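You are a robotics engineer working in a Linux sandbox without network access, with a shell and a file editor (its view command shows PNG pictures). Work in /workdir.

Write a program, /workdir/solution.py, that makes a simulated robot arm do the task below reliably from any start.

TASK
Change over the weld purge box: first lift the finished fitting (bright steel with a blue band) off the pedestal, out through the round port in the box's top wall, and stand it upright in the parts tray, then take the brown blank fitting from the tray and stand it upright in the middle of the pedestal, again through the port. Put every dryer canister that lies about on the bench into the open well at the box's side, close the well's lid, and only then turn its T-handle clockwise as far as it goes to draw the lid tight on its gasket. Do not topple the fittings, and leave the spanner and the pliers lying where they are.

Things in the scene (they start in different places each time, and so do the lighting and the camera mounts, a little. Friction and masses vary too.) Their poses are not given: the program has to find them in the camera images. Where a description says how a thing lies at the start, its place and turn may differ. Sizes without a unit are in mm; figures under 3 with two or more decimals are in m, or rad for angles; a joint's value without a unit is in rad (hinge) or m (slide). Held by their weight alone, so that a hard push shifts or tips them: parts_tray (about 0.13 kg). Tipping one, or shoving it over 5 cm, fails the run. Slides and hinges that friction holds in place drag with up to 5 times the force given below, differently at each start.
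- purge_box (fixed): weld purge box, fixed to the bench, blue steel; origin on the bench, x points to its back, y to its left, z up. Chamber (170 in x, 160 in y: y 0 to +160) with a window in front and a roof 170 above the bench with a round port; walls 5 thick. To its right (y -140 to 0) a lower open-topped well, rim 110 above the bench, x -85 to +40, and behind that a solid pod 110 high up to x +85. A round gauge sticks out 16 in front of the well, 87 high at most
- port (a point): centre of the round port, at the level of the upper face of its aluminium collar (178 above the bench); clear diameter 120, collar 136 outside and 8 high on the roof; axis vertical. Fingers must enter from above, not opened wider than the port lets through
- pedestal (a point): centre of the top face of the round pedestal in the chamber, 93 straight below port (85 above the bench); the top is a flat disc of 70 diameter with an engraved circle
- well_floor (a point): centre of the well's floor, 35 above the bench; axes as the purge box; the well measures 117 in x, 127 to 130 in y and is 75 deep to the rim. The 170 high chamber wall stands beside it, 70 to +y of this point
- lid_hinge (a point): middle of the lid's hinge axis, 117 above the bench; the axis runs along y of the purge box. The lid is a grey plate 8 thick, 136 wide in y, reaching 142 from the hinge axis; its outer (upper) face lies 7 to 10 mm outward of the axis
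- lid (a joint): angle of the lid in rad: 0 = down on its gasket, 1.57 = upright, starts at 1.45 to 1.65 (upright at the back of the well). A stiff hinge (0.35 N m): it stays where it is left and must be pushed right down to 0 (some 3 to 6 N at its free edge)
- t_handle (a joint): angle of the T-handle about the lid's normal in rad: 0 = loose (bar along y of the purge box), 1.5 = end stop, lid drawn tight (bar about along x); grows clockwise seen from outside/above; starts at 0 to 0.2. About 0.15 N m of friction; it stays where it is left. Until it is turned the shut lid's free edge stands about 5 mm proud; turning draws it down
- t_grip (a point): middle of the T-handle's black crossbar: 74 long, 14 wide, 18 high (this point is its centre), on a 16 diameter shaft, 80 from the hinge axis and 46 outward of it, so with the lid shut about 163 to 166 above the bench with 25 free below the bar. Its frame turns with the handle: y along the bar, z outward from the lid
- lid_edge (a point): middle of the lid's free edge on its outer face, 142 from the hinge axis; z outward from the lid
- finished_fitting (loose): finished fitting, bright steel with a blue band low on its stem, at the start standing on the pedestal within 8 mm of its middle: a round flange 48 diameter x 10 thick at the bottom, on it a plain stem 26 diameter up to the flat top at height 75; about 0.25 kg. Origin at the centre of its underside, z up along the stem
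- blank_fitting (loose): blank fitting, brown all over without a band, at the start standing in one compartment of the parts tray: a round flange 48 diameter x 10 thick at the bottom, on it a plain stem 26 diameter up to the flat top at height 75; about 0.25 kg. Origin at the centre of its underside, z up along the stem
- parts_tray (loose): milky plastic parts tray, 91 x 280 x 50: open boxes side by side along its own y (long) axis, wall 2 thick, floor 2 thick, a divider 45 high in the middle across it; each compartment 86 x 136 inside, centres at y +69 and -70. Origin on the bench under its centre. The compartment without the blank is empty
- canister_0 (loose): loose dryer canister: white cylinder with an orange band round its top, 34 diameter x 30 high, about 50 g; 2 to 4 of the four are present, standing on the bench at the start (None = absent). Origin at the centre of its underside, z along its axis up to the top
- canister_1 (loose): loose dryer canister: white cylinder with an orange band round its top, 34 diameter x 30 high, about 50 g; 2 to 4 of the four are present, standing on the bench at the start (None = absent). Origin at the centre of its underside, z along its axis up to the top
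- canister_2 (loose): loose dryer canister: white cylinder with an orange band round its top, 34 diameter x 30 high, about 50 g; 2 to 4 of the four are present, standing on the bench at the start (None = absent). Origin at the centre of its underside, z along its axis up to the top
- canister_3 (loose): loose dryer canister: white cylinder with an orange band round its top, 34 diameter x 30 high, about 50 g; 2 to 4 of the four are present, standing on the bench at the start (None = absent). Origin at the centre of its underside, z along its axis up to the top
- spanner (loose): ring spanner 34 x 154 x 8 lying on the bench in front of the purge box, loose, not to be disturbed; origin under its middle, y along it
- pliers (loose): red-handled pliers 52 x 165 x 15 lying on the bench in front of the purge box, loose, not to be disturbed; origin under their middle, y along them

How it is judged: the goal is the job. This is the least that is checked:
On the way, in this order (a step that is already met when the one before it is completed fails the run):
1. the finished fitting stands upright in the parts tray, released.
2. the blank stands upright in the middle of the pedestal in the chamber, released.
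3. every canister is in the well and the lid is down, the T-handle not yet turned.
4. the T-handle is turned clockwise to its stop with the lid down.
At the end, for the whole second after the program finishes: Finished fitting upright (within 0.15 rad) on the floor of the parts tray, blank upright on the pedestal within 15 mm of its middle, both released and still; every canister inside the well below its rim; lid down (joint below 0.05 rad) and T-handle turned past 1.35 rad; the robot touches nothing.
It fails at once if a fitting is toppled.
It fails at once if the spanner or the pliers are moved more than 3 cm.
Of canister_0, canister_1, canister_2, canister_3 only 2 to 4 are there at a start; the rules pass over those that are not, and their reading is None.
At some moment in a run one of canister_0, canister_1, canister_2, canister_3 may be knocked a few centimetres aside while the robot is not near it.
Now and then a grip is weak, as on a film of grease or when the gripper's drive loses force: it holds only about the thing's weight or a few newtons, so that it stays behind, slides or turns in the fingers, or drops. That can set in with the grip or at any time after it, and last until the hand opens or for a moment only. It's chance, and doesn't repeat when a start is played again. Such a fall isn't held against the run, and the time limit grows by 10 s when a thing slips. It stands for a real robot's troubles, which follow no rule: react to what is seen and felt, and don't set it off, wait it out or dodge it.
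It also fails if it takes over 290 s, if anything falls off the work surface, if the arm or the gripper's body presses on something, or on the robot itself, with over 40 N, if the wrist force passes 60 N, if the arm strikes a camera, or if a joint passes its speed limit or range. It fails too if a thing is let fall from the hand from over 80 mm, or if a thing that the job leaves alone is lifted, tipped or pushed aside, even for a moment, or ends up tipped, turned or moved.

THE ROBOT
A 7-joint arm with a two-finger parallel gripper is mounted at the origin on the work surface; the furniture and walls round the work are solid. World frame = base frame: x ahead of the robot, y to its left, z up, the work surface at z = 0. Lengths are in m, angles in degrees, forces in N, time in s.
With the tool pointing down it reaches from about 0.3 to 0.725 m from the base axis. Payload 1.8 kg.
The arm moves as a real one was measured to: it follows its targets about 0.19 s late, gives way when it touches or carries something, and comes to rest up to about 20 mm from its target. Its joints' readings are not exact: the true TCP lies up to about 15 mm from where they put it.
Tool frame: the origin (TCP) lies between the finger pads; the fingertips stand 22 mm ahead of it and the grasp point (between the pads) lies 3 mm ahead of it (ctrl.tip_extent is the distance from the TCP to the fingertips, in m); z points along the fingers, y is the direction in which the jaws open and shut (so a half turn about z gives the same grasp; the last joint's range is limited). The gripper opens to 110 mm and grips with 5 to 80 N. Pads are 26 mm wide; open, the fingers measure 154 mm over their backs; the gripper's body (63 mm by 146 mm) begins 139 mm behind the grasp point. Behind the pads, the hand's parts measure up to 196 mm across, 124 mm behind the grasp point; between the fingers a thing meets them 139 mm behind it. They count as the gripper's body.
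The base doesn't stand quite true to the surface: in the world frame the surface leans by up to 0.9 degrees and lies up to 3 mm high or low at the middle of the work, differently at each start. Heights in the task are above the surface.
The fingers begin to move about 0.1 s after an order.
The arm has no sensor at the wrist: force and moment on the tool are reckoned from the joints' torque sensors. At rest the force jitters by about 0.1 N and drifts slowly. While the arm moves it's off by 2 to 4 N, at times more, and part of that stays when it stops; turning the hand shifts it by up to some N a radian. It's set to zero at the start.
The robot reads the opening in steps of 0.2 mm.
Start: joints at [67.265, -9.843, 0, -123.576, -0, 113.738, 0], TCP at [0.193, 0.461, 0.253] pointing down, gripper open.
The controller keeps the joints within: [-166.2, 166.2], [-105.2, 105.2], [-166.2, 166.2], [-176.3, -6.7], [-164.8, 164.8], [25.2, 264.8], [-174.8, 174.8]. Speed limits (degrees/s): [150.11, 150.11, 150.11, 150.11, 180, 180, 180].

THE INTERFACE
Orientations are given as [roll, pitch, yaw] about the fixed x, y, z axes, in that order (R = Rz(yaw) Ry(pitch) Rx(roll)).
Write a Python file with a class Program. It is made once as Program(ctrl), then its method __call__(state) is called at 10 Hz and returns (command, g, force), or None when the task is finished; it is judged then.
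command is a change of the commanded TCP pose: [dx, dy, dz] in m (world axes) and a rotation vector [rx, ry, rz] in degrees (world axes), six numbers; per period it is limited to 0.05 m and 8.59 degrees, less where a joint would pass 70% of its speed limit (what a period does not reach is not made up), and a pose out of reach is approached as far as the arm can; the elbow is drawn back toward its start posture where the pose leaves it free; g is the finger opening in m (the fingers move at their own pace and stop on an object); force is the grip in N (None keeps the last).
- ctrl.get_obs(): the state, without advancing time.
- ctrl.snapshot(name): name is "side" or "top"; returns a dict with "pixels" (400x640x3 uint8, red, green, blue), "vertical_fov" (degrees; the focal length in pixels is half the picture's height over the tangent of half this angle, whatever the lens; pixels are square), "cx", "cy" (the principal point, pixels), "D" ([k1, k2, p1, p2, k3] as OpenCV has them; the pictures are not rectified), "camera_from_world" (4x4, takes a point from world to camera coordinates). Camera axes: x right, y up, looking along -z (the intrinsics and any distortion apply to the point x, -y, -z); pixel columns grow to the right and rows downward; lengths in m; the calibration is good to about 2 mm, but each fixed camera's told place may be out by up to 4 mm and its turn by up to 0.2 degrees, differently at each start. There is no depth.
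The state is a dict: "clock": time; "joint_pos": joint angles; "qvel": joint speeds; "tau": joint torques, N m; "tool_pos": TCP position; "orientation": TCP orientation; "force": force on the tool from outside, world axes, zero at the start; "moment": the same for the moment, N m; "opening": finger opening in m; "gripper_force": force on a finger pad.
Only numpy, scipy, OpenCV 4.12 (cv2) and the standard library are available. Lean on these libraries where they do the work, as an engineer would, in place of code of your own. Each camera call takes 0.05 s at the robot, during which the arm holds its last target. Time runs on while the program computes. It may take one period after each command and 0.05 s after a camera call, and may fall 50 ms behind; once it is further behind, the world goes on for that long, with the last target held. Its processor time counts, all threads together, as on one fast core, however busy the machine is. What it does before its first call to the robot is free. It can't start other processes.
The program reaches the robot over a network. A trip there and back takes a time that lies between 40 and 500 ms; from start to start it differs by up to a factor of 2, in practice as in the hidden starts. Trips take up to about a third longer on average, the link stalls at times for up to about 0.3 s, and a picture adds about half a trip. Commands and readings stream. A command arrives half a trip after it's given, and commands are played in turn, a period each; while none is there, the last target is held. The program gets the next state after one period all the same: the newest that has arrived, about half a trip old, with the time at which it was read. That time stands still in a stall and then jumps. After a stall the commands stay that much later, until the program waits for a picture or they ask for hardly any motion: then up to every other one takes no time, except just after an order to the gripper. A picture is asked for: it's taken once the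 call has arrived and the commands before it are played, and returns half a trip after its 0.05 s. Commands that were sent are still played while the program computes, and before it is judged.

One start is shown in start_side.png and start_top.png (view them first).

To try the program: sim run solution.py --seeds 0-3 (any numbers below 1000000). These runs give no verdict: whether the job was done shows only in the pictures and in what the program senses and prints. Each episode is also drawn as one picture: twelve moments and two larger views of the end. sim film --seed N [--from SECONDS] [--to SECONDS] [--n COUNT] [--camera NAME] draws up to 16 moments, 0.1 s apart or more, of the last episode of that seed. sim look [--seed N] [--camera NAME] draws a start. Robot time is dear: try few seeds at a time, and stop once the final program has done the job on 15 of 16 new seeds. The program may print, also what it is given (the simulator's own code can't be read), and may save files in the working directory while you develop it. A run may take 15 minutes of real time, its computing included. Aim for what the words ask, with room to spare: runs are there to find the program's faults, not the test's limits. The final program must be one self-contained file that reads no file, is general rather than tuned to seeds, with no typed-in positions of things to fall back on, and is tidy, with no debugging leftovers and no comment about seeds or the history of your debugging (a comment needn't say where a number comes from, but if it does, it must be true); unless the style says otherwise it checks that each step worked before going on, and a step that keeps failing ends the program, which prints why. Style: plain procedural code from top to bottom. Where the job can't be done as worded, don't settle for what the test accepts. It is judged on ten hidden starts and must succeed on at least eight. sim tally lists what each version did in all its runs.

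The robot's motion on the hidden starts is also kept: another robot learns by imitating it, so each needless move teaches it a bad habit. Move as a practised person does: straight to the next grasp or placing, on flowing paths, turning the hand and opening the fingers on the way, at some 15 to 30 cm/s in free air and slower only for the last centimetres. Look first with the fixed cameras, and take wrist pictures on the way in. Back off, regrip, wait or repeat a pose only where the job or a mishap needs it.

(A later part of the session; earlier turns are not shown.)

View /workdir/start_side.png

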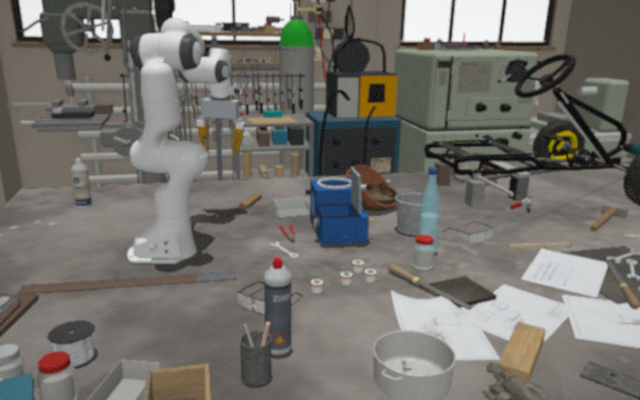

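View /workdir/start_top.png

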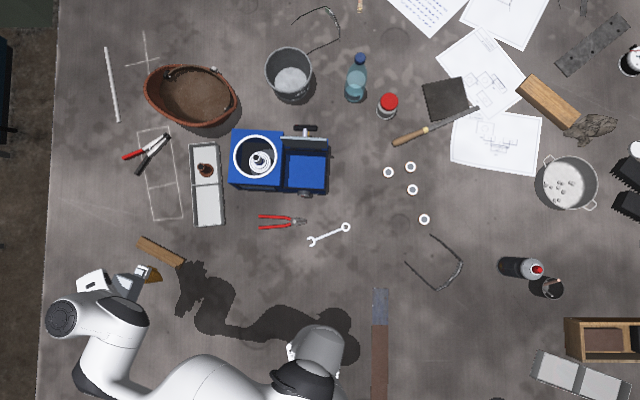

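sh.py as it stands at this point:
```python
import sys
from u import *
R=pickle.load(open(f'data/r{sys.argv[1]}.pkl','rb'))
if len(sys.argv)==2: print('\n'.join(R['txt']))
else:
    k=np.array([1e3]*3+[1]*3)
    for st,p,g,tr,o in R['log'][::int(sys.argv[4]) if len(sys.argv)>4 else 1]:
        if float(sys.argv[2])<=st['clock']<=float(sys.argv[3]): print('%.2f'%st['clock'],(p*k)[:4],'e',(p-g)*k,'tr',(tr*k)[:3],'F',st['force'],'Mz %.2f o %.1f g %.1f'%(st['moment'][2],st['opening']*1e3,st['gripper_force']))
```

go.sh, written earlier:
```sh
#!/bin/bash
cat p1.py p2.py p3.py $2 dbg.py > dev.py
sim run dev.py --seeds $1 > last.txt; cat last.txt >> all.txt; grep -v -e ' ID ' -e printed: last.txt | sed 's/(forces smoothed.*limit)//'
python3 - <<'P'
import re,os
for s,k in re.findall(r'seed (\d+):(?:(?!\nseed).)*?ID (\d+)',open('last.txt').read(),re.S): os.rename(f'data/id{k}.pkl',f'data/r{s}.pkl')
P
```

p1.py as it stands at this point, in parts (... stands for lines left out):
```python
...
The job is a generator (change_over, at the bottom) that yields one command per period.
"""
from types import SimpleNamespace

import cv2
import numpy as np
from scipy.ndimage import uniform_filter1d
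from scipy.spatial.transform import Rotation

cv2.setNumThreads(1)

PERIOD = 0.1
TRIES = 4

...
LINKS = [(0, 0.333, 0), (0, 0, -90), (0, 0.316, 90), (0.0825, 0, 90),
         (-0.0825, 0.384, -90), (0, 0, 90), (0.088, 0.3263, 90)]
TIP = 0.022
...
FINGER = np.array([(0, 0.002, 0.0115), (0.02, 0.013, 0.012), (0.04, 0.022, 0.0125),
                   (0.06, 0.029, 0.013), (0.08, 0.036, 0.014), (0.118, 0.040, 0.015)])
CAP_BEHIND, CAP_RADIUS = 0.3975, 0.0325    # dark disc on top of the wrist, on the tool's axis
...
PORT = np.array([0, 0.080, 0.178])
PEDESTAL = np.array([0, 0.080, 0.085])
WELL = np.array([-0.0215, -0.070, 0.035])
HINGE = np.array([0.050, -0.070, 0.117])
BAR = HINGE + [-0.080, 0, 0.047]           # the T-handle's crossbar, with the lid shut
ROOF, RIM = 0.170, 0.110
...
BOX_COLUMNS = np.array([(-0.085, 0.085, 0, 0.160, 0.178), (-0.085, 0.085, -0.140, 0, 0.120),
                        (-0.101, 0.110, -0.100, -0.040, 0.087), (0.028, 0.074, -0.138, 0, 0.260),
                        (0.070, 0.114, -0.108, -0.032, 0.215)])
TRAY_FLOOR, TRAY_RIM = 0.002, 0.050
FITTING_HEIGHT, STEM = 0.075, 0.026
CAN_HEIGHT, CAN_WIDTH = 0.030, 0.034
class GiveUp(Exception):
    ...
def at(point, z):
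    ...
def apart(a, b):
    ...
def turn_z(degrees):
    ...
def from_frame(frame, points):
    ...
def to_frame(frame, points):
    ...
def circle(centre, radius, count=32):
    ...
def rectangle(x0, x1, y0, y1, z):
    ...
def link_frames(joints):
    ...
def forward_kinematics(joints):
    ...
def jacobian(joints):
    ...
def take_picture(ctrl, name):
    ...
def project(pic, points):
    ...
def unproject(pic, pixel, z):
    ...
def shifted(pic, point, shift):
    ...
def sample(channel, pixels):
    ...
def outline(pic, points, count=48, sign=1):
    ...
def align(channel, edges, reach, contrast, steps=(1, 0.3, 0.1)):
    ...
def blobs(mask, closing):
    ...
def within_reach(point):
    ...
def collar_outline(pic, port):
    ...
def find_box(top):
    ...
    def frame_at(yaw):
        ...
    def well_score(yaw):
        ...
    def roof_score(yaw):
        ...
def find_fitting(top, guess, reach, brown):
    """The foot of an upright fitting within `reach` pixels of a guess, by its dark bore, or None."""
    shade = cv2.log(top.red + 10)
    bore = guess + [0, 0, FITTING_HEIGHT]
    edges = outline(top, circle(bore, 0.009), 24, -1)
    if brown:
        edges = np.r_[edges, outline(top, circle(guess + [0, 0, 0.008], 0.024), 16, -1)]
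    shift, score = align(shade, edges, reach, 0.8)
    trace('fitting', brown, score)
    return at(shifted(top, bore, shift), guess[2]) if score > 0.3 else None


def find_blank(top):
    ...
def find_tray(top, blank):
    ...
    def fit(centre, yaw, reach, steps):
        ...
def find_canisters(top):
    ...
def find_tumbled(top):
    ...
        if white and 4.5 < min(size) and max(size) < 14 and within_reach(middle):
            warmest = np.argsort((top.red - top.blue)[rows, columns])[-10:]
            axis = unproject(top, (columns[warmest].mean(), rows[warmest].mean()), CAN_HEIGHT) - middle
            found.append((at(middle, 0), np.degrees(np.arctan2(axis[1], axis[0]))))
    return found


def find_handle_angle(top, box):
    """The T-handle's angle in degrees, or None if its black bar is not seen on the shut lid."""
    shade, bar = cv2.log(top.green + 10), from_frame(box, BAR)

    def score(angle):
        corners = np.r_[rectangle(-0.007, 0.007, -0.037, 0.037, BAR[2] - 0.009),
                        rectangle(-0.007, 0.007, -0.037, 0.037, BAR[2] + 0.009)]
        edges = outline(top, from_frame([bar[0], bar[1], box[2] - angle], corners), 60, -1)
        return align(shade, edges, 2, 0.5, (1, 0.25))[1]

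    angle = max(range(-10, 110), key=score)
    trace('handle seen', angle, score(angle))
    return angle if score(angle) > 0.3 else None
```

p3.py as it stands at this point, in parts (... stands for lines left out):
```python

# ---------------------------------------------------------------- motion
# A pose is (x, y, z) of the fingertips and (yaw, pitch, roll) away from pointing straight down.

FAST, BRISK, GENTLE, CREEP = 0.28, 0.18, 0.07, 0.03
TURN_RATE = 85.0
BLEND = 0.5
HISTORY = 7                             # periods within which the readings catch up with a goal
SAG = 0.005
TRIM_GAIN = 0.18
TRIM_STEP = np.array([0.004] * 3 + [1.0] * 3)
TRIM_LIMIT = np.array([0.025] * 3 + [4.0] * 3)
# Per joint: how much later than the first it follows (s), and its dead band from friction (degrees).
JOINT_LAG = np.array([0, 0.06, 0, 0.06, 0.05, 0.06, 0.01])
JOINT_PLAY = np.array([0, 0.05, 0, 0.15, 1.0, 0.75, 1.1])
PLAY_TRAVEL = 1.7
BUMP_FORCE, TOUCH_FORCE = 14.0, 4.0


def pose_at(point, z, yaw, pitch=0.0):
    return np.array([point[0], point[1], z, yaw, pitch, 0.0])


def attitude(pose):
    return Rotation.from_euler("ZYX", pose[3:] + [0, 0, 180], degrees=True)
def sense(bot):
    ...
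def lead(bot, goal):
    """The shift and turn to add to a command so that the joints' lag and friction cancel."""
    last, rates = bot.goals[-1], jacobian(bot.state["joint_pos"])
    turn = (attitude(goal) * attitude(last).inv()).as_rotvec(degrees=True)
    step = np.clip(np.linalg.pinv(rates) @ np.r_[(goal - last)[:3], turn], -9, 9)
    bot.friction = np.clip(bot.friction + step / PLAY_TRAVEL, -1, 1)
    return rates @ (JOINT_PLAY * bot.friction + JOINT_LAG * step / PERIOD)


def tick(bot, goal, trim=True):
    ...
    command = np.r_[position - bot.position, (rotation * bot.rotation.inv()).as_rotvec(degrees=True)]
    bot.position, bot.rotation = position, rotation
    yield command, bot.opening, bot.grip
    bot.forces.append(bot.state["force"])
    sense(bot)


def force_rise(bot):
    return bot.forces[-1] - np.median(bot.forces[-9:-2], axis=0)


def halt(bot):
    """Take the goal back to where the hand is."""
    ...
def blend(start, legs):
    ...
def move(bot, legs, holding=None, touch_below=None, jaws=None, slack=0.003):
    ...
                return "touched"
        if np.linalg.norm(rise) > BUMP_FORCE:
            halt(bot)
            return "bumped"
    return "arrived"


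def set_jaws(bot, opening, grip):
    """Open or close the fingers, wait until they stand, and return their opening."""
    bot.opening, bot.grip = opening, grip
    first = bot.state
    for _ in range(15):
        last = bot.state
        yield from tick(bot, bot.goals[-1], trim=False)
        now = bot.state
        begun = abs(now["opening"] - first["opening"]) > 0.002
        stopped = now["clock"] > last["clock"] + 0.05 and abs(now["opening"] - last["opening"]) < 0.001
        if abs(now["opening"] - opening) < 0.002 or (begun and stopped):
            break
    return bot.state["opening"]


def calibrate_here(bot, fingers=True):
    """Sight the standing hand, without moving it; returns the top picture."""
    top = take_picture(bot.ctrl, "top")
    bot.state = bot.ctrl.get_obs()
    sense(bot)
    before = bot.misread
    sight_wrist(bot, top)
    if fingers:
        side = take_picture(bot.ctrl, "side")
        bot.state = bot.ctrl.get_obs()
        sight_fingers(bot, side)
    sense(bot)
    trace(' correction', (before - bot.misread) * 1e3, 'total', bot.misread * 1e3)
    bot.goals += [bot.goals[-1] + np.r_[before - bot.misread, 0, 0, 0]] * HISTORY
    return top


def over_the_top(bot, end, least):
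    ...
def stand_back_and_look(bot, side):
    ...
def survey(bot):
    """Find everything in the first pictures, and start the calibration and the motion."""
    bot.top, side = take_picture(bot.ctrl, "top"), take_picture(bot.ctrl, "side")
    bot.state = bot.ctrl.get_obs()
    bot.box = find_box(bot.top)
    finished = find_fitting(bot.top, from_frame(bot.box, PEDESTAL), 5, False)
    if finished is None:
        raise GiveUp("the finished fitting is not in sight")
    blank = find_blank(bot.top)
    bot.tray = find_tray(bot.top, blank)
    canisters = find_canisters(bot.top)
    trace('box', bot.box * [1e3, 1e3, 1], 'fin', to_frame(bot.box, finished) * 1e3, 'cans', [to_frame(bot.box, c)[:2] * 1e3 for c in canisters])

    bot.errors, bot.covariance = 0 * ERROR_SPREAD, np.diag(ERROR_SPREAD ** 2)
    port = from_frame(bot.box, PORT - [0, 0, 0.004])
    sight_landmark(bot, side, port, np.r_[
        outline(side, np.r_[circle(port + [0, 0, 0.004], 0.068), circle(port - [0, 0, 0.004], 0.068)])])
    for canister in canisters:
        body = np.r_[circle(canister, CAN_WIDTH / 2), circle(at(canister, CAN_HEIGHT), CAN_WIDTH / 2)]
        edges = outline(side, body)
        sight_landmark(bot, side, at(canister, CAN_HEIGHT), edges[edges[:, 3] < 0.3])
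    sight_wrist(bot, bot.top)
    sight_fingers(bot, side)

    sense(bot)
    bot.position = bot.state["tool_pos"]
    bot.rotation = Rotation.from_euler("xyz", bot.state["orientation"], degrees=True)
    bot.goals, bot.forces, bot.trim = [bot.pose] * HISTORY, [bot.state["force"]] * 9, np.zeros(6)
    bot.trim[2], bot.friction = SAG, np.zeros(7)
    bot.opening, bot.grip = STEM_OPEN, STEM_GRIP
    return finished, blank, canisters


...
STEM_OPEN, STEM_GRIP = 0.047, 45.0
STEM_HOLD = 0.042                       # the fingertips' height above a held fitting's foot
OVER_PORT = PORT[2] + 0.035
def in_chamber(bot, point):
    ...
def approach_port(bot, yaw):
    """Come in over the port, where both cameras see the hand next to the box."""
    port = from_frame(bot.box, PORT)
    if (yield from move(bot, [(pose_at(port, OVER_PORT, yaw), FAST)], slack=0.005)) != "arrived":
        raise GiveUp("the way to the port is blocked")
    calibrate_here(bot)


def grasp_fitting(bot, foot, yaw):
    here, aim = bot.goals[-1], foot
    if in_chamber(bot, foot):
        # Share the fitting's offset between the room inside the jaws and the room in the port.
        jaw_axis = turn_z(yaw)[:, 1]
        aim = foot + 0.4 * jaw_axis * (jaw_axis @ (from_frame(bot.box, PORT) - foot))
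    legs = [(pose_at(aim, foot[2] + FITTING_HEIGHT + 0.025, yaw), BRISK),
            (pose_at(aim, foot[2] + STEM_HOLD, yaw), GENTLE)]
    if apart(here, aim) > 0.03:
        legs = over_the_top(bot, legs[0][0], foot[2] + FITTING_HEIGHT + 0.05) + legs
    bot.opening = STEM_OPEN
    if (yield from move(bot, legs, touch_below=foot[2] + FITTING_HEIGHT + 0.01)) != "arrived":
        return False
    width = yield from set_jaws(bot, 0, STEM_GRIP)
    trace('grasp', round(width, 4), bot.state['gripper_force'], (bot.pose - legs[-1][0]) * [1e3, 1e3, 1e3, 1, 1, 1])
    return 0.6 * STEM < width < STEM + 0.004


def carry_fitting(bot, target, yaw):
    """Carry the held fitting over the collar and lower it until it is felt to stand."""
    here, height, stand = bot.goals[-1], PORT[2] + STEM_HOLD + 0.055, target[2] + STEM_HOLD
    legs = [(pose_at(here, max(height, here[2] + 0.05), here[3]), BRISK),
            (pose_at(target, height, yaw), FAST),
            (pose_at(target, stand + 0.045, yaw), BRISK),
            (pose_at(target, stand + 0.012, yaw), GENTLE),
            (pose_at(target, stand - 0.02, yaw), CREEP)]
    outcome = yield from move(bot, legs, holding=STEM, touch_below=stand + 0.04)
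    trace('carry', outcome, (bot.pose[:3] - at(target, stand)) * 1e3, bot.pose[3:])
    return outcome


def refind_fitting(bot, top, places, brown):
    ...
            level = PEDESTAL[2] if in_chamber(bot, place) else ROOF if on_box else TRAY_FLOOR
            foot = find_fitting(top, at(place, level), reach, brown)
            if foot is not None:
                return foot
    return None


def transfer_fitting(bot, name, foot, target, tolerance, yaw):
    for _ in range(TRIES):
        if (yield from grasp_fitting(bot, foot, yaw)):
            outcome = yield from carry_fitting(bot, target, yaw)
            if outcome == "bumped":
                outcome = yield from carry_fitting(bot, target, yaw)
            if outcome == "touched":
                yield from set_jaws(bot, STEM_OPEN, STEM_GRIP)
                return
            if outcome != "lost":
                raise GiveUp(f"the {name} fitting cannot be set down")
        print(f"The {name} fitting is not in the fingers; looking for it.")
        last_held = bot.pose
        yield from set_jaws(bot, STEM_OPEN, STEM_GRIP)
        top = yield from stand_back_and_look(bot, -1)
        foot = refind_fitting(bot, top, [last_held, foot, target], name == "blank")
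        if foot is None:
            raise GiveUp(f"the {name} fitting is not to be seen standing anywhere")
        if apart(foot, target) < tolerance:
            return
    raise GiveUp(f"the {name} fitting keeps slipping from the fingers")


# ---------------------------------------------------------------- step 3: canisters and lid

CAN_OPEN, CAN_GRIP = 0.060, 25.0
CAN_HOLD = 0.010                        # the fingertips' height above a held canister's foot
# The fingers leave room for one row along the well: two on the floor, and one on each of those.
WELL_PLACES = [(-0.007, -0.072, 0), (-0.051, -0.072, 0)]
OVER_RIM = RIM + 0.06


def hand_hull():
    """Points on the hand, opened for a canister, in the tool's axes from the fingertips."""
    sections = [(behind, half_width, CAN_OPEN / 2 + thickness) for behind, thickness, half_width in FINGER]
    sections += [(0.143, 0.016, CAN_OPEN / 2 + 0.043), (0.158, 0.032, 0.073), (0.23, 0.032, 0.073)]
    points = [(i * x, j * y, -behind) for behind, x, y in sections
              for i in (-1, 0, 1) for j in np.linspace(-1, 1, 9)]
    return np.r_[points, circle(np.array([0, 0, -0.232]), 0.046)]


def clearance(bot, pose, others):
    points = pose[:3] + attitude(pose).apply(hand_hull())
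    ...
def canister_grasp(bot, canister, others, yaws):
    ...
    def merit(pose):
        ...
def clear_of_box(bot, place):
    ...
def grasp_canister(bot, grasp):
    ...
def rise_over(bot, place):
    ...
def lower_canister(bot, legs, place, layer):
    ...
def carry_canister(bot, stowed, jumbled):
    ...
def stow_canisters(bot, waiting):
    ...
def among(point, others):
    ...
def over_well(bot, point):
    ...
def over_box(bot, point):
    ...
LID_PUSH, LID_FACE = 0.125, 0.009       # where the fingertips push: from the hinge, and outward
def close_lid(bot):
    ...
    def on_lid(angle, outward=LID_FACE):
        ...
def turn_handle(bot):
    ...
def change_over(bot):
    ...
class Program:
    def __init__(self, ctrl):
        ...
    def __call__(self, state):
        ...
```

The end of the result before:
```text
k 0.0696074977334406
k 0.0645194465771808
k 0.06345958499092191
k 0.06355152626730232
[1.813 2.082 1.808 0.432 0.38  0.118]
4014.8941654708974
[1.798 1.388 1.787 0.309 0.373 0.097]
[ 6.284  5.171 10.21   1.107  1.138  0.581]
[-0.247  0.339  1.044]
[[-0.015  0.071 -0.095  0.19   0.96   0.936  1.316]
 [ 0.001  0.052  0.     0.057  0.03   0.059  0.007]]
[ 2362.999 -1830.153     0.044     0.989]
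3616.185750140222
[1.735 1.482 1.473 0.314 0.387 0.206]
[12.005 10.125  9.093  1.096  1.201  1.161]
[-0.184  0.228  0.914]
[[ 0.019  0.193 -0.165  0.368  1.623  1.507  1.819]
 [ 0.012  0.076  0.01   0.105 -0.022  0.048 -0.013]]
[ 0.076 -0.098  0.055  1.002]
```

```bash
cd /workdir; cat > ed.py <<'E'
def sub(s,a,b):
    assert a in s,a
    return s.replace(a,b)
def between(s,a,b,new):
    i=s.index(a);j=s.index(b,i);return s[:i]+new+s[j:]
E
python3 - <<'E'
from ed import *
s=open('p1.py').read()
s=sub(s,'''    return at(shifted(top, bore, shift), guess[2]) if score > 0.3 else None''','''    bore = shifted(top, bore, shift)
    steel = score > 0.45 and np.median(sample(top.white, project(top, circle(bore, 0.0115)))) > 90
    return at(bore, guess[2]) if (score > 0.3 if brown else steel) else None''')
s=sub(s,'def find_handle_angle','''def find_tools(top, box, canisters):
    """Points on the bright or red tools that lie in front of the box."""
    grid = np.mgrid[-0.35:-0.11:0.005, -0.4:0.4:0.005, 0.01:0.02].reshape(3, -1).T
    points = from_frame(box, grid)
    ground = cv2.medianBlur(top.red.astype(np.uint8), 31)
    points = points[sample(top.red - 1.3 * np.float32(ground), project(top, points)) > 8]
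    return np.reshape([p for p in points if all(apart(p, foot) > 0.028 for foot in canisters)], (-1, 3))


def find_handle_angle''')
s=sub(s,"    angle = max(range(-10, 110), key=score)\n","    angle = max(range(-10, 110, 5), key=score)\n    angle = max(range(angle - 4, angle + 5), key=score)\n")
open('p1.py','w').write(s)

s=open('p3.py').read()
s=between(s,'FAST, BRISK','def pose_at','''FAST, BRISK, GENTLE, CREEP = 0.28, 0.18, 0.07, 0.035        # m/s
TURN_RATE = 85.0                        # degrees/s
BLEND = 0.5                             # s over which corners and speed changes are spread
HISTORY = 7                             # periods within which the readings catch up with a goal
SAG = 0.004
TRIM_GAIN = 0.18
TRIM_STEP = np.array([0.004] * 3 + [0.5, 0.1, 0.1])
TRIM_LIMIT = np.array([0.025] * 3 + [4.0] * 3)
# Per joint: how much later than the first it follows (s), and its dead band from friction (degrees).
JOINT_LAG = np.array([0, 0.052, 0, 0.057, 0.03, 0.06, 0.01])
JOINT_PLAY = np.array([0, 0.07, 0, 0.19, 0.95, 0.9, 1.3])
PLAY_TRAVEL = 1.1                       # degrees of travel over which the friction builds up
ELBOW_PULL = 0.06                       # rate per period at which the controller draws joint 3 to 0
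BUMP_FORCE, TOUCH_FORCE = 12.0, 4.0


''')
s=between(s,'    step = np.clip(np.linalg.pinv','    bot.friction = np.clip','''    pull = -ELBOW_PULL * bot.state["joint_pos"] * np.eye(7)[2]
    step = pull + np.linalg.pinv(rates) @ (np.r_[(goal - last)[:3], turn] - rates @ pull)
    step = np.clip(step, -9, 9)
''')
s=between(s,'def force_rise','def blend','''def restart_from(bot, pose):
    bot.goals += [pose] * HISTORY


def halt(bot):
    """Take the goal back to where the hand is."""
    restart_from(bot, np.r_[bot.pose[:4], bot.goals[-1][4:]])


''')
s=between(s,'def move','def set_jaws','''def move(bot, legs, holding=None, touch_below=None, jaws=None, slack=0.004):
    """Follow legs of (pose, speed); returns "arrived", "touched", "bumped", "weak" or "lost".

    holding: width of the thing in the fingers; "weak" means the grip faded before the hand left
    the spot. touch_below: height under which a light push from below ends the move.
    jaws: (height, opening), set once the fingertips are above that height.
    """
    start, faded = bot.goals[-1], 0
    path = blend(start, legs)
    for count, goal in enumerate(list(path) + [path[-1]] * 10):
        if count >= len(path) and np.abs(bot.pose - goal)[:3].max() < slack:
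            break
        if jaws and bot.pose[2] > jaws[0]:
            bot.opening = jaws[1]
        yield from tick(bot, goal)
        if holding:
            faded = faded + 1 if bot.state["gripper_force"] < 0.6 * bot.grip else 0
            if bot.state["opening"] < 0.5 * holding:
                return "lost"
            if faded >= 2 and apart(goal, start) < 0.02 and apart(path[-1], start) > 0.06:
                return "weak"
        force, before = bot.forces[-1], np.median(bot.forces[-9:-2], axis=0)
        if touch_below and bot.pose[2] < touch_below and apart(bot.pose, path[-1]) < 0.015:
            if force[2] - before[2] > TOUCH_FORCE:
                restart_from(bot, np.r_[goal[:2], bot.pose[2], goal[3:]])
                return "touched"
        # Early in a move a fading force is only the last contact letting go.
        letting_go = count < 12 and np.linalg.norm(force) < np.linalg.norm(before) + 8
        if np.linalg.norm(force - before) > BUMP_FORCE and count > 3 and not letting_go:
            halt(bot)
            return "bumped"
    return "arrived"


''')
s=sub(s,'def calibrate_here','''def regrip(bot, grasp, width):
    """Put a weakly held thing back where it was grasped and take a fresh hold of it."""
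    print("The grip has faded; taking a fresh hold.")
    here = bot.goals[-1]
    legs = [(np.r_[grasp[:2], height, grasp[3:]], BRISK)
            for height in (here[2], min(here[2], grasp[2] + 0.03))] + [(grasp, GENTLE)]
    yield from move(bot, legs, touch_below=grasp[2] + 0.04)
    if bot.state["opening"] < 0.5 * width:
        return False
    yield from set_jaws(bot, width + 0.016, bot.grip)
    if bot.pose[2] > grasp[2] + 0.005:
        yield from move(bot, [(grasp, GENTLE)], touch_below=grasp[2] + 0.04)
    return (yield from take_hold(bot, width, bot.grip))


def take_hold(bot, width, grip):
    """Close the fingers; True if a thing of about this width is between the (yielding) pads."""
    opening = yield from set_jaws(bot, 0, grip)
    trace('hold', round(opening, 4), round(bot.state['gripper_force']), (bot.pose - bot.goals[-1]) * [1e3, 1e3, 1e3, 1, 1, 1])
    return 0.55 * width < opening < width + 0.005


def calibrate_here''')
s=sub(s,'bot.goals += [bot.goals[-1] + np.r_[before - bot.misread, 0, 0, 0]] * HISTORY','restart_from(bot, bot.goals[-1] + np.r_[before - bot.misread, 0, 0, 0])')
s=sub(s,"    canisters = find_canisters(bot.top)\n","    canisters = find_canisters(bot.top)\n    bot.tools = find_tools(bot.top, bot.box, canisters)\n")
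s=between(s,"    port = from_frame(bot.box, PORT - [0, 0, 0.004])","    for canister in canisters","""    port = from_frame(bot.box, PORT)
    sight_landmark(bot, side, port, outline(side, np.r_[circle(port, 0.068), circle(at(port, ROOF), 0.068)]))
""")
s=between(s,"    width = yield from set_jaws(bot, 0, STEM_GRIP)","def carry_fitting","    return (yield from take_hold(bot, STEM, STEM_GRIP))\n\n\n")
s=sub(s,'stand - 0.02, yaw','stand - 0.014, yaw')
s=sub(s,'max(height, here[2] + 0.05), here[3]), BRISK),','height, here[3]), BRISK),')
s=sub(s,'''    here, height, stand = bot.goals[-1], PORT[2] + STEM_HOLD + 0.055, target[2] + STEM_HOLD
''','''    here, stand = bot.goals[-1], target[2] + STEM_HOLD
    height = max(PORT[2] + STEM_HOLD, here[2]) + 0.055
''')
s=between(s,'def transfer_fitting','# ---','''def transfer_fitting(bot, name, foot, target, tolerance, yaw):
    """Move a fitting from where it stands to the target, picking it up again if it gets away."""
    held = False
    for _ in range(2 * TRIES):
        if held or (yield from grasp_fitting(bot, foot, yaw)):
            grasp = bot.goals[-1]
            outcome = yield from carry_fitting(bot, target, yaw)
            if outcome in ("touched", "arrived"):
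                yield from set_jaws(bot, STEM_OPEN, STEM_GRIP)
                return
            held = outcome == "bumped" or outcome == "weak" and (yield from regrip(bot, grasp, STEM))
            if held:
                continue
        print(f"The {name} fitting is not in the fingers; looking for it.")
        last_held, bot.opening = bot.pose, STEM_OPEN
        top = yield from stand_back_and_look(bot, -1)
        foot = refind_fitting(bot, top, [last_held, foot, target], name == "blank")
        if foot is None:
            raise GiveUp(f"the {name} fitting is not to be seen standing anywhere")
        if apart(foot, target) < tolerance:
            return
    raise GiveUp(f"the {name} fitting cannot be brought to its place")


def confirm_fitting(bot, top, name, target, tolerance, yaw):
    """See that a fitting stands where it was put, and move it there if it stands off."""
    foot = find_fitting(top, target, 6, name == "blank")
    trace('confirm', name, None if foot is None else (foot - target) * 1e3)
    if foot is None or apart(foot, target) > tolerance:
        top = yield from stand_back_and_look(bot, -1)
        foot = refind_fitting(bot, top, [target], name == "blank")
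        if foot is None:
            raise GiveUp(f"the {name} fitting is not standing where it was put")
        if apart(foot, target) > tolerance:
            yield from transfer_fitting(bot, name, foot, target, tolerance, yaw)


''')
s=s[:s.index('CAN_OPEN, CAN_GRIP =')]+'''CAN_OPEN, CAN_LET_GO, CAN_GRIP = 0.060, 0.042, 25.0
CAN_HOLD = 0.010                        # the fingertips' height above a held canister's foot
# The fingers leave room for one row along the well: two on the floor, and one on each of those.
WELL_PLACES = [(-0.007, -0.071, 0), (-0.051, -0.071, 0)]
OVER_RIM = RIM + 0.06
LANE_X, LANE_Y = -0.05, -0.235          # the hand passes in front of and beside the open lid here


def among(point, others):
    return any(apart(point, other) < 0.015 for other in others)


def over_well(bot, point):
    return apart(point, from_frame(bot.box, WELL)) < 0.06


def on_bench(bot, point):
    x, y, _ = to_frame(bot.box, point)
    return abs(x) > 0.085 or not -0.140 < y < 0.160


def hand_hull():
    """Points on the hand, opened for a canister, in the tool's axes from the fingertips."""
    sections = [(behind, half_width, CAN_OPEN / 2 + thickness) for behind, thickness, half_width in FINGER]
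    sections += [(0.143, 0.016, CAN_OPEN / 2 + 0.043), (0.158, 0.032, 0.073), (0.23, 0.032, 0.073)]
    points = [(i * x, j * y, -behind) for behind, x, y in sections
              for i in (-1, 0, 1) for j in np.linspace(-1, 1, 9)]
    return np.r_[points, circle(np.array([0, 0, -0.232]), 0.046)]


HAND_HULL = hand_hull()


def clearance(bot, pose, others):
    """The least gap between the open hand and the box, the other canisters or the tools."""
    points = pose[:3] + attitude(pose).apply(HAND_HULL)
    x, y, z = to_frame(bot.box, points).T[:, :, None]
    x0, x1, y0, y1, top = BOX_COLUMNS.T
    gaps = [np.max([x0 - x, x - x1, y0 - y, y - y1, z - top], axis=0).min()]
    low = points[points[:, 2] < CAN_HEIGHT + 0.008]
    gaps += [apart(low.T, other).min() - CAN_WIDTH / 2 for other in others]
    return min(*gaps, cdist(low, bot.tools).min(initial=1) + 0.005)


def canister_grasp(bot, canister, others, yaws):
    """The merit and the pose of the grasp that has room and needs the least turning."""
    def merit(pose):
        effort = abs(pose[3] - bot.box[2]) + 0.3 * abs(pose[3] - bot.pose[3]) + 8 * abs(pose[4])
        return min(clearance(bot, pose, others), 0.022) - 4e-5 * effort

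    poses = [pose_at(canister, CAN_HOLD, yaw, pitch) for yaw in yaws for pitch in (0, -10)]
    return max(((merit(pose), pose) for pose in poses), key=lambda choice: choice[0])


def way_round_lid(bot, grasp):
    """Poses that lead from over the well, round the open lid, to plumb above a grasp."""
    x, y, _ = to_frame(bot.box, grasp[:3])
    far = y < LANE_Y - 0.055
    yaw = (grasp[3] + bot.box[2]) / 2 if far else grasp[3]
    corners = [(LANE_X if y < LANE_Y else min(x, LANE_X), max(y, LANE_Y))]
    if x > LANE_X and y > LANE_Y:
        corners = [(LANE_X, LANE_Y), (x, LANE_Y)]
    poses = [pose_at(from_frame(bot.box, [*corner, 0]), OVER_RIM, yaw, grasp[4]) for corner in corners]
    return poses + [pose_at(grasp, 0.09 if far else OVER_RIM - 0.01, *grasp[3:5])]


def grasp_canister(bot, grasp):
    here, way = bot.goals[-1], way_round_lid(bot, grasp)
    height = OVER_RIM if over_well(bot, here) else max(here[2], PORT[2] + 0.055)
    legs = [(pose_at(here, height, *here[3:5]), BRISK)]
    if not over_well(bot, here):
        before_lid = from_frame(bot.box, [LANE_X - 0.01, -0.04, 0])
        legs.append((pose_at(before_lid, height, here[3] + 0.4 * (way[0][3] - here[3])), FAST))
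    legs += [(pose, FAST) for pose in way]
    legs += [(pose_at(grasp, CAN_HEIGHT + 0.02, *grasp[3:5]), BRISK), (grasp, GENTLE)]
    outcome = yield from move(bot, legs, touch_below=CAN_HEIGHT + 0.012, jaws=(height - 0.035, CAN_OPEN))
    trace('can approach', outcome, to_frame(bot.box, grasp[:3]) * 1e3, grasp[3:5])
    if outcome == "bumped" or bot.pose[2] > CAN_HEIGHT - 0.01:
        return False
    return (yield from take_hold(bot, CAN_WIDTH, CAN_GRIP))


def lower_canister(bot, legs, place, layer):
    """After the given legs, lower the held canister into the well until it is felt to stand."""
    target, turned = from_frame(bot.box, place), (bot.box[2], bot.goals[-1][4])
    entry = target + (0.7 if turned[1] else 0.3) * (from_frame(bot.box, WELL) - target)
    highest, lowest = WELL[2] + CAN_HOLD + CAN_HEIGHT * np.array([2, 0] if layer is None else [layer] * 2)
    legs = legs + [(pose_at(entry, OVER_RIM, *turned), FAST),
                   (pose_at(target, max(RIM - 0.015, highest + 0.015), *turned), 0.12),
                   (pose_at(target, highest + 0.012, *turned), 0.1),
                   (pose_at(target, lowest - 0.012, *turned), CREEP)]
    outcome = yield from move(bot, legs, holding=CAN_WIDTH, touch_below=highest + 0.02, slack=0.006)
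    trace('can carry', outcome, (bot.pose[:3] - at(target, lowest)) * 1e3, bot.pose[3:])
    return outcome


def carry_canister(bot, stowed, jumbled):
    """Take the held canister to a place below the well's rim; False if it slips out on the way."""
    grasp, refused = bot.goals[-1], 0
    way = way_round_lid(bot, grasp)[::-1]
    legs = [(way[0], BRISK)] + [(pose, FAST) for pose in way[1:]]
    for _ in range(2 * TRIES):
        layer = None if jumbled or refused else stowed // 2
        outcome = yield from lower_canister(bot, legs, WELL_PLACES[(stowed + refused) % 2], layer)
        if outcome == "weak" and (yield from regrip(bot, grasp, CAN_WIDTH)):
            continue
        if outcome in ("weak", "lost"):
            return False
        if over_well(bot, bot.pose) and bot.pose[2] - CAN_HOLD + CAN_HEIGHT < RIM - 0.004:
            yield from set_jaws(bot, CAN_LET_GO, CAN_GRIP)
            return True
        if over_well(bot, bot.pose):
            legs = [(pose_at(bot.goals[-1], OVER_RIM, *bot.goals[-1][3:5]), BRISK)]
        refused += 1
    raise GiveUp("a canister cannot be set down in the well")


def stow_canisters(bot, waiting):
    """Put every canister into the well; returns a top picture taken with the arm beside the box."""
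    clutter = [foot for foot, _ in find_tumbled(bot.top) if not among(foot, waiting)]
    total, stowed, mishaps, jumbled, lying, clear_view = len(waiting), 0, 0, False, [], None
    top = calibrate_here(bot, fingers=False)
    while True:
        # Trust what is seen now; a canister that the arm hides is taken to be where it was.
        seen = [foot for foot in find_canisters(top) if on_bench(bot, foot)]
        hidden = sorted((foot for foot in waiting if not among(foot, seen)),
                        key=lambda foot: -min([apart(foot, other) for other in seen], default=0))
        trace('seen', len(seen), 'of', len(waiting), 'moved or hidden', len(hidden))
        waiting = seen + hidden[:max(len(waiting) - len(seen), 0)]
        if not waiting:
            return clear_view or top

        choices = []
        for i, foot in enumerate(seen or waiting):
            axes = [axis for place, axis in lying if among(foot, [place])]
            yaws = axes[0] % 90 - np.array([0, 90]) if axes else bot.box[2] + np.arange(-90, 91, 15)
            choices.append((*canister_grasp(bot, foot, waiting[:i] + waiting[i + 1:], yaws), i))
        _, grasp, i = max(choices, key=lambda choice: choice[0])
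        del waiting[i]

        held = yield from grasp_canister(bot, grasp)
        if held:
            clear_view = clear_view or calibrate_here(bot, fingers=False)
            if (yield from carry_canister(bot, stowed, jumbled)):
                stowed += 1
                top = take_picture(bot.ctrl, "top")
                continue

        mishaps += 1
        if mishaps > 2 * TRIES:
            raise GiveUp("the canisters keep getting away")
        print("A canister is not in the fingers; looking for it.")
        missed_at, bot.opening = bot.pose, max(bot.opening, CAN_LET_GO)
        top = yield from stand_back_and_look(bot, 1)
        waiting = [foot for foot in find_canisters(top) if on_bench(bot, foot)]
        lying = [(foot, axis) for foot, axis in find_tumbled(top)
                 if on_bench(bot, foot) and not among(foot, waiting + clutter)]
        lying.sort(key=lambda lump: apart(lump[0], missed_at))
        lying = lying[:max(total - stowed - len(waiting), 0)]
        trace('standing', np.array(waiting) * 1e3, 'lying', [(f * 1e3, a) for f, a in lying])
        waiting += [foot for foot, _ in lying]
        if stowed + len(waiting) < total:
            if not held or apart(missed_at, from_frame(bot.box, WELL)) > 0.15:
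                raise GiveUp("a canister has gone out of sight or reach")
            print("It is not on the bench: it has dropped into the well.")
            stowed, jumbled = stowed + 1, True


LID_PUSH, LID_FACE = 0.125, 0.009       # where the fingertips push: from the hinge, and outward


def on_lid(bot, angle, outward=LID_FACE):
    """The pose of the fingertips on the lid at an angle (rad), with the jaws across the hinge."""
    c, s = np.cos(angle), np.sin(angle)
    point = from_frame(bot.box, HINGE + [outward * s - LID_PUSH * c, 0, outward * c + LID_PUSH * s])
    return pose_at(point, point[2], bot.box[2] + 90)


def push_lid_down(bot):
    """Push the lid round its hinge; True once it is felt to lie on its gasket."""
    free, drag, shut = bot.forces[-1], 0.0, on_lid(bot, 0)
    arc = [(on_lid(bot, angle), 0.13) for angle in np.linspace(1.5, 0, 16)]
    for goal in blend(bot.goals[-1], arc + [(shut - [0, 0, 0.07, 0, 0, 0], 0.05)]):
        yield from tick(bot, goal, trim=False)
        push, gap = np.linalg.norm(bot.forces[-1] - free), bot.pose[2] - shut[2]
        if gap > 0.012:
            drag = push
        if push > 38 or gap < -0.018 or gap < 0.005 and push > drag + 5:
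            break
    trace('lid', (bot.pose - shut)[:3] * 1e3, drag, push)
    halt(bot)
    return -0.018 < gap < 0.007


def close_lid(bot):
    """Reach over the upright lid with shut fingers and push it down from behind."""
    behind, over_lid = on_lid(bot, np.pi / 2, 0.042), HINGE[2] + 0.175
    for _ in range(TRIES):
        here = bot.goals[-1]
        x, y, _ = to_frame(bot.box, here[:3])
        before_lid = from_frame(bot.box, [min(x + 0.02, HINGE[0] - 0.06), y, 0])
        legs = [(pose_at(here, max(here[2] + 0.08, ROOF), *here[3:5]), BRISK),
                (pose_at(before_lid, over_lid, 0.4 * here[3] + 0.6 * behind[3]), BRISK),
                (pose_at(behind, over_lid, behind[3]), BRISK), (behind, 0.12)]
        outcome = yield from move(bot, legs, jaws=(here[2] + 0.05, 0), slack=0.012)
        if outcome == "arrived" and (yield from push_lid_down(bot)):
            return
        print("The lid is not down; trying again.")
        in_front = from_frame(bot.box, HINGE - [0.17, 0, 0])
        yield from move(bot, [(pose_at(in_front, max(bot.pose[2], RIM) + 0.03, bot.pose[3]), GENTLE)])
    raise GiveUp("the lid does not go down")


# ---------------------------------------------------------------- step 4: the T-handle

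BAR_WIDTH, BAR_OPEN, BAR_GRIP = 0.014, 0.044, 60.0
BAR_START, BAR_STOP = 6.0, 86.0         # degrees: the middle of its range at the start, the end stop


def turn_to_stop(bot):
    """Turn the held bar clockwise until the torque rises at the end stop."""
    here, square = bot.goals[-1], bot.box[2] + 90
    yaws = square - BAR_STOP - np.r_[np.arange(1, 24, 2.0), [24] * 4]
    drags = [bot.state["moment"][2]]
    run = blend(here, [(pose_at(here, here[2] - 0.003, square - BAR_STOP), BRISK)])[:-2]
    for goal in list(run) + [pose_at(here, here[2] - 0.003, yaw) for yaw in yaws]:
        yield from tick(bot, goal, trim=False)
        turned, torque = square - bot.pose[3], bot.state["moment"][2]
        if turned < BAR_STOP - 6:
            drags.append(torque)
        elif turned > BAR_STOP and torque > np.median(drags[-5:]) + 0.25:
            break
    trace('turned', turned, torque, np.median(drags[-5:]))
    halt(bot)


def tighten_handle(bot):
    bar, angle = from_frame(bot.box, BAR), BAR_START
    for _ in range(TRIES):
        here, yaw = bot.goals[-1], bot.box[2] + 90 - angle
        height = max(here[2], bar[2] + 0.045)
        legs = [(pose_at(here, height, here[3]), BRISK), (pose_at(bar, height, yaw), BRISK),
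                (pose_at(bar, bar[2] + 0.02, yaw), 0.12), (pose_at(bar, bar[2] - 0.018, yaw), GENTLE)]
        outcome = yield from move(bot, legs, jaws=(bar[2] - 0.005, BAR_OPEN))
        if outcome == "arrived" and (yield from take_hold(bot, BAR_WIDTH, BAR_GRIP)):
            yield from turn_to_stop(bot)
        yield from set_jaws(bot, BAR_OPEN - 0.008, BAR_GRIP)
        here = bot.goals[-1]
        away = pose_at(from_frame(bot.box, [-0.08, 0.15, 0]), PORT[2] + 0.07, here[3])
        yield from move(bot, [(pose_at(here, PORT[2] + 0.05, here[3]), BRISK), (away, FAST)], slack=0.03)
        angle = find_handle_angle(take_picture(bot.ctrl, "top"), bot.box)
        if angle is None:
            raise GiveUp("the T-handle is not to be seen on a shut lid")
        if angle > BAR_STOP - 5:
            return
        print("The T-handle is short of its stop; turning it further.")
    raise GiveUp("the T-handle does not reach its stop")


# ---------------------------------------------------------------- the job

def change_over(bot):
    finished, blank, canisters = survey(bot)
    pedestal = from_frame(bot.box, PEDESTAL)
    compartment = from_frame(bot.tray, [-0.070, 0, TRAY_FLOOR])
    yaw = (bot.tray[2] + 90) % 180      # jaws along the tray, which may stand close to the box

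    yield from approach_port(bot, yaw)
    yield from transfer_fitting(bot, "finished", finished, compartment, 0.045, yaw)
    yield from transfer_fitting(bot, "blank", blank, pedestal, 0.010, yaw)
    top = yield from stow_canisters(bot, canisters)
    yield from confirm_fitting(bot, top, "finished", compartment, 0.045, yaw)
    yield from confirm_fitting(bot, top, "blank", pedestal, 0.010, yaw)
    yield from close_lid(bot)
    yield from tighten_handle(bot)
    print("Done: the fittings are swapped, the canisters stowed, and the lid is drawn tight.")


'''+s[s.index('class Program'):]
open('p3.py','w').write(s)
s=open('p1.py').read()
s=sub(s,'from scipy.spatial.transform','from scipy.spatial.distance import cdist\nfrom scipy.spatial.transform')
open('p1.py','w').write(s)
E
cat > su.sh <<'E'
for s in "$@"; do echo "== $s"; python3 sh.py $s | grep -v -e learn -e ' hand ' -e landmark -e correction -e '^0.0 fitting'; done
E
time ./go.sh 0-5; bash su.sh 0 1 2 3 4 5
```

```text
seed 0: ran (51.54 s, 0.1 s of it while the program computed)
  peaks : {'wrist_N': 17.46, 'joint_speed': 0.47}
    49.7 Done: the fittings are swapped, the canisters stowed, and the lid is drawn tight.
seed 1: ran (63.19 s, 0.11 s of it while the program computed)
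  peaks : {'wrist_N': 11.51, 'joint_speed': 0.47}
    61.5 Done: the fittings are swapped, the canisters stowed, and the lid is drawn tight.
seed 2: ran (59.49 s, 0.11 s of it while the program computed)
  peaks : {'wrist_N': 16.27, 'joint_speed': 0.47}
    57.6 Done: the fittings are swapped, the canisters stowed, and the lid is drawn tight.
seed 3: ran (56.82 s, 0.12 s of it while the program computed)
  peaks : {'wrist_N': 16.78, 'joint_speed': 0.47}
    55.0 Done: the fittings are swapped, the canisters stowed, and the lid is drawn tight.
seed 4: ran (67.66 s, 0.14 s of it while the program computed)
  peaks : {'wrist_N': 13.51, 'joint_speed': 0.47}
    /workdir/dev.py:303: RuntimeWarning: invalid value encountered in divide
      white = np.median(top.white[rows, columns] / top.red[rows, columns]) > 0.85
    65.8 Done: the fittings are swapped, the canisters stowed, and the lid is drawn tight.
seed 5: ran (56.93 s, 0.11 s of it while the program computed)
  peaks : {'wrist_N': 14.14, 'joint_speed': 0.58}
    /workdir/dev.py:303: RuntimeWarning: invalid value encountered in divide
      white = np.median(top.white[rows, columns] / top.red[rows, columns]) > 0.85
    55.0 Done: the fittings are swapped, the canisters stowed, and the lid is drawn tight.
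seed 0 drawn, picture: /workdir/pics/film_26_0.png
seed 1 drawn, picture: /workdir/pics/film_26_1.png
seed 2 drawn, picture: /workdir/pics/film_26_2.png
seed 3 drawn, picture: /workdir/pics/film_26_3.png
seed 4 drawn, picture: /workdir/pics/film_26_4.png
seed 5 drawn, picture: /workdir/pics/film_26_5.png
6 run
== 0
0.0 box [506.5 -14.2  -6.6] fin [ 3.8 84.5 85. ] cans [array([ 129.2, -176. ]), array([ -58.7, -339.5])]
5.2 hold 0.0229 45 [ 0.1 -0.8  1.6 -0.1  0.   0.6]
9.6 carry touched [ 0.2 -0.1  4.3] [83.2  0.1  0.6]
13.0 hold 0.0229 45 [-0.1  1.9 -0.5 -0.1  0.1 -0.2]
17.7 carry touched [ 1.7 -0.8 -2.9] [83.  -0.7  0. ]
18.1 seen 2 of 2 moved or hidden 0
21.9 can approach arrived [ -58.7 -339.5   10. ] [-6.6  0. ]
22.5 hold 0.0305 25 [ 0.4  0.4  1.9 -0.1  0.3 -0.6]
26.5 can carry touched [ 3.  -0.8  3.2] [-6.5  0.  -0.2]
27.2 seen 1 of 1 moved or hidden 0
31.7 can approach arrived [ 129.2 -176.    10. ] [-51.6   0. ]
32.4 hold 0.0305 25 [ 0.2 -0.1  1.6 -1.1  0.1 -0.2]
36.7 can carry touched [-0.9 -3.3  2.7] [-4.1 -0.3 -0. ]
37.1 seen 0 of 0 moved or hidden 0
37.1 fitting False 0.68532306
37.1 confirm finished [-1.9  0.9  0. ]
37.1 fitting True 0.5391165
37.1 confirm blank [ 1.8 -2.7  0. ]
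43.1 lid [12.4  3.1 -4.3] 7.536444376962869 16.480185770579734
45.6 hold 0.0125 59 [ 0.3 -0.9  0.  -0.2 -0.5  1. ]
47.5 turned 90.02676233036452 0.1873712894089852 -0.08757616323026068
49.7 handle seen 86 0.65053594
49.7 PRINT Done: the fittings are swapped, the canisters stowed, and the lid is drawn tight.
== 1
0.0 box [506.7 123.    6.5] fin [-1.5 79.9 85. ] cans [array([  42.1, -265. ]), array([  -2.9, -377.5]), array([ -94.1, -511.7]), array([-226.6, -401.6])]
4.6 hold 0.0229 45 [-0.4 -0.4  1.3 -0.2 -0.   0.7]
8.5 carry touched [-0.1  0.7  2.1] [90.1 -0.2  0.9]
11.6 hold 0.0229 45 [ 1.2 -1.7 -1.3  0.3  0.6 -0.1]
15.5 carry touched [-0.   0.2 -1.3] [89.7  0.1  0.2]
15.9 seen 4 of 4 moved or hidden 0
19.9 can approach arrived [  42.1 -265.    10. ] [6.5 0. ]
20.3 hold 0.0305 25 [ 0.4  0.3  2.1  0.1  0.5 -0.7]
24.1 can carry touched [1.9 0.2 2.8] [ 6.5 -0.1 -0. ]
24.4 seen 3 of 3 moved or hidden 0
27.9 can approach arrived [  -2.9 -377.5   10. ] [6.5 0. ]
28.4 hold 0.0305 25 [-2.   3.   1.2 -0.4 -0.1  0.2]
32.1 can carry touched [4.  0.6 1.8] [ 6.5 -0.3  0. ]
32.5 seen 2 of 2 moved or hidden 0
36.8 can approach arrived [ -94.1 -511.7   10. ] [6.5 0. ]
37.2 hold 0.0305 25 [ 0.7  0.7  2.4  0.3 -0.5  0.1]
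40.8 can carry touched [ 1.2 -2.4  1.9] [6.5 0.3 0.2]
41.2 seen 1 of 1 moved or hidden 0
44.8 can approach arrived [-226.6 -401.3   10. ] [6.5 0. ]
45.2 hold 0.0305 25 [-1.   2.   1.9 -0.3 -0.1  0.1]
49.3 can carry arrived [ 2.9 -1.7 -6.1] [ 6.9 -0.2 -0.1]
49.6 seen 0 of 0 moved or hidden 0
49.6 fitting False 0.77900666
49.6 confirm finished [-0.9  0.6  0. ]
49.6 fitting True 0.5842385
49.6 confirm blank [0.1 3.  0. ]
55.1 lid [ 8.   5.3 -4.1] 3.2905161440574164 8.999214626527795
57.5 hold 0.0111 60 [ 0.1  0.4 -1.4 -0.5 -1.1  0.5]
59.4 turned 91.80842157148741 0.4824400363886292 0.20583461936101252
61.5 handle seen 86 0.67197716
61.5 PRINT Done: the fittings are swapped, the canisters stowed, and the lid is drawn tight.
== 2
0.0 box [593.8  64.5  -5.4] fin [ 1.8 82.  85. ] cans [array([   9.2, -383.2]), array([ -68.5, -536.9]), array([ -97.1, -315.5])]
5.2 hold 0.0229 45 [-0.5  1.1  1.5 -0.  -0.6  0.9]
9.5 carry touched [0.5 0.9 2.1] [85.1  0.   0.5]
13.0 hold 0.0213 45 [ 1.3  0.3  3.8 -0.   0.5 -0.4]
17.2 carry touched [-0.5  1.5  2.9] [84.7 -0.7  0.3]
17.7 seen 3 of 3 moved or hidden 0
21.9 can approach arrived [   9.2 -383.2   10. ] [-5.4  0. ]
22.6 hold 0.029 25 [ 0.4  1.1  2.1  1.   0.1 -0. ]
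26.5 can carry touched [2.1 0.3 3.1] [-5.4  0.1  0.1]
26.9 seen 2 of 2 moved or hidden 0
31.5 can approach arrived [ -68.5 -536.9   10. ] [-5.4  0. ]
32.2 hold 0.029 25 [ 1.4 -2.6  2.   0.9 -0.4 -0.3]
36.6 can carry touched [ 2.6  0.2 -0.8] [-5.2  0.2  0.1]
37.2 seen 1 of 1 moved or hidden 0
40.9 can approach arrived [ -97.1 -315.5   10. ] [-5.4  0. ]
41.5 hold 0.029 25 [-1.6  1.2  2.1 -0.3 -0.  -0.1]
44.6 can carry touched [ 3.7 -2.1  2.9] [-5.2  0.2  0.2]
45.1 seen 0 of 0 moved or hidden 0
45.1 fitting False 0.62716335
45.1 confirm finished [-0.7 -2.3  0. ]
45.1 fitting True 0.5002908
45.1 confirm blank [1.3 1.9 0. ]
50.9 lid [ 7.5  5.2 -6.9] 8.811915860068318 14.169173585280038
53.4 hold 0.0109 60 [-0.1  0.4  0.2 -0.8 -1.6  0.8]
55.4 turned 92.65022130114755 0.27094549316080385 0.017219078360852787
57.6 handle seen 87 0.706395
57.6 PRINT Done: the fittings are swapped, the canisters stowed, and the lid is drawn tight.
== 3
0.0 box [507.   81.4   1.7] fin [-3.1 79.5 85. ] cans [array([  75.3, -437.8]), array([ -56.7, -412.2]), array([ -72.4, -487.7])]
4.9 hold 0.0228 45 [ 0.2 -0.5  1.5 -0.1 -0.   0.8]
8.8 carry touched [-1.4  1.1  0.6] [91.1  0.2  0.8]
12.2 hold 0.0213 45 [ 2.5 -1.  -0.   0.5  0.8 -0.4]
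16.2 carry touched [ 0.2  0.5 -1.2] [90.4  0.1 -0. ]
16.6 seen 3 of 3 moved or hidden 0
21.2 can approach arrived [  75.3 -437.8   10. ] [1.7 0. ]
21.6 hold 0.029 25 [-0.4 -0.3  1.6  0.1 -0.3 -0.5]
25.6 can carry touched [1.1 0.7 2.2] [1.7 0.2 0. ]
25.9 seen 2 of 2 moved or hidden 0
29.8 can approach arrived [ -56.7 -412.2   10. ] [31.7  0. ]
30.2 hold 0.0289 25 [ 0.9  2.7  1.8 -0.3 -0.9  0.3]
33.8 can carry touched [ 1.7 -1.8  2.2] [ 1.9  0.2 -0.1]
34.2 seen 1 of 1 moved or hidden 0
38.5 can approach arrived [ -72.1 -487.8   10. ] [1.7 0. ]
38.9 hold 0.029 25 [ 0.8  1.   1.2  0.1 -0.5  0.2]
42.3 can carry touched [ 1.7 -3.9  4.6] [1.8 0.4 0.1]
42.7 seen 0 of 0 moved or hidden 0
42.7 fitting False 0.67513037
42.7 confirm finished [-3.2 -0.1  0. ]
42.7 fitting True 0.51109284
42.7 confirm blank [1.  2.8 0. ]
48.4 lid [ 7.8  3.3 -9.5] 8.638759750598904 15.567676751280349
50.9 hold 0.0109 60 [-0.3  0.4 -0.5 -0.9 -1.4  0.7]
52.8 turned 91.39030458679984 0.44943937283586916 0.16260914071545696
55.0 handle seen 86 0.71437895
55.0 PRINT Done: the fittings are swapped, the canisters stowed, and the lid is drawn tight.
== 4
0.0 box [608.2  92.6  -5.8] fin [ 1.6 79.2 85. ] cans [array([  51.7, -454. ]), array([ -35.6, -382.7]), array([-118. , -403.8]), array([-133.2, -512.2])]
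5.7 hold 0.0229 45 [ 1.  -3.7  0.5  1.   0.2  0.7]
9.9 carry touched [-1.4  0.6  0.5] [88.9 -0.   0.6]
13.8 hold 0.0215 45 [ 1.5 -0.   1.4  0.8  0.4 -0.3]
17.8 carry touched [-3.6  2.7  1.1] [87.6 -0.6  0.4]
18.4 seen 4 of 4 moved or hidden 0
22.8 can approach arrived [  51.4 -454.    10. ] [-5.8  0. ]
23.2 hold 0.0294 25 [-1.4 -1.3  1.   0.6  0.3 -0.7]
27.2 can carry touched [1.1 0.4 0.9] [-6.   0.3 -0.2]
27.5 seen 3 of 3 moved or hidden 0
31.1 can approach arrived [ -35.6 -382.7   10. ] [-5.8  0. ]
31.5 hold 0.0292 25 [ 0.4  0.7  2.9  0.1 -0.5 -0.1]
35.2 can carry touched [ 1.7 -0.7  2.8] [-5.8  0.1 -0. ]
35.7 seen 2 of 2 moved or hidden 0
39.6 can approach arrived [-118.  -403.8   10. ] [-5.8  0. ]
40.2 hold 0.0294 25 [-1.4  3.   1.7 -0.4 -0.2  0.1]
43.6 can carry touched [ 2.7 -3.   1.3] [-5.7  0.2  0.1]
44.1 seen 1 of 1 moved or hidden 0
48.4 can approach arrived [-133.2 -512.2   10. ] [-5.8  0. ]
48.8 hold 0.0292 25 [ 2.9  1.8  1.8 -0.2 -0.8  0.2]
52.5 can carry touched [ 1.9 -3.1  1.4] [-5.8  0.3 -0. ]
52.8 seen 0 of 0 moved or hidden 0
52.8 fitting False 0.7268192
52.8 confirm finished [0.4 3.8 0. ]
52.8 fitting True 0.55071676
52.8 confirm blank [-0.8  3.6  0. ]
58.6 lid [ 7.7  3.4 -4.3] 2.722745924524524 9.060041900509749
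61.2 hold 0.0111 60 [ 0.5  1.5  0.8 -0.7 -1.7  0.7]
63.4 turned 95.27628880118053 0.40763077207903337 0.07965679284259695
65.8 handle seen 85 0.70287037
65.8 PRINT Done: the fittings are swapped, the canisters stowed, and the lid is drawn tight.
== 5
0.0 box [607.3 -28.6  -3.1] fin [-3.8 78.9 85. ] cans [array([   4.4, -206.3]), array([ -16.8, -263.6]), array([-135.5, -228.5])]
5.5 hold 0.0228 45 [-0.1 -1.   1.4  0.5 -0.6  0.7]
10.0 carry touched [-0.7  0.1  4.6] [86.1  0.1  0.5]
13.4 hold 0.0229 45 [-0.6  2.9  0.9  0.  -0.  -0. ]
18.1 carry touched [ 0.1  1.3 -2.3] [86.2 -0.7 -0.2]
18.5 seen 3 of 3 moved or hidden 0
22.4 can approach arrived [-135.5 -228.5   10. ] [-3.1  0. ]
22.8 hold 0.0304 25 [ 0.9  0.3  3.5 -1.   0.4 -0.5]
26.2 can carry touched [ 1.4 -0.6  4.4] [-2.8  0.1  0. ]
26.5 seen 2 of 2 moved or hidden 0
29.8 can approach arrived [ -16.8 -263.6   10. ] [41.9  0. ]
30.2 hold 0.0305 25 [-0.3  0.6  0.5 -0.2 -0.   0. ]
33.7 can carry touched [ 1.  -1.5  1.5] [-2.9  0.1  0. ]
34.1 seen 1 of 1 moved or hidden 0
38.1 can approach arrived [   4.4 -206.    10. ] [71.9  0. ]
38.6 hold 0.0305 25 [-0.1  0.8 -0.2 -0.2 -0.8  0.1]
42.4 can carry touched [3.6 2.  0.6] [-3.2  0.3  1. ]
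42.8 seen 0 of 0 moved or hidden 0
42.8 fitting False 0.7120506
42.8 confirm finished [-1.6 -0.   0. ]
42.8 fitting True 0.5388919
42.8 confirm blank [0.6 0.6 0. ]
48.4 lid [12.6 -0.8 -5. ] 7.407678023199736 13.399264723463506
50.8 hold 0.0122 60 [ 1.4  0.2  0.  -0.3 -1.  -0.3]
52.7 turned 91.34256355268822 0.2882129298692248 0.03108521293809222
55.0 handle seen 86 0.6558549
55.0 PRINT Done: the fittings are swapped, the canisters stowed, and the lid is drawn tight.

real	4m4.703s
user	0m0.078s
sys	0m0.037s
```

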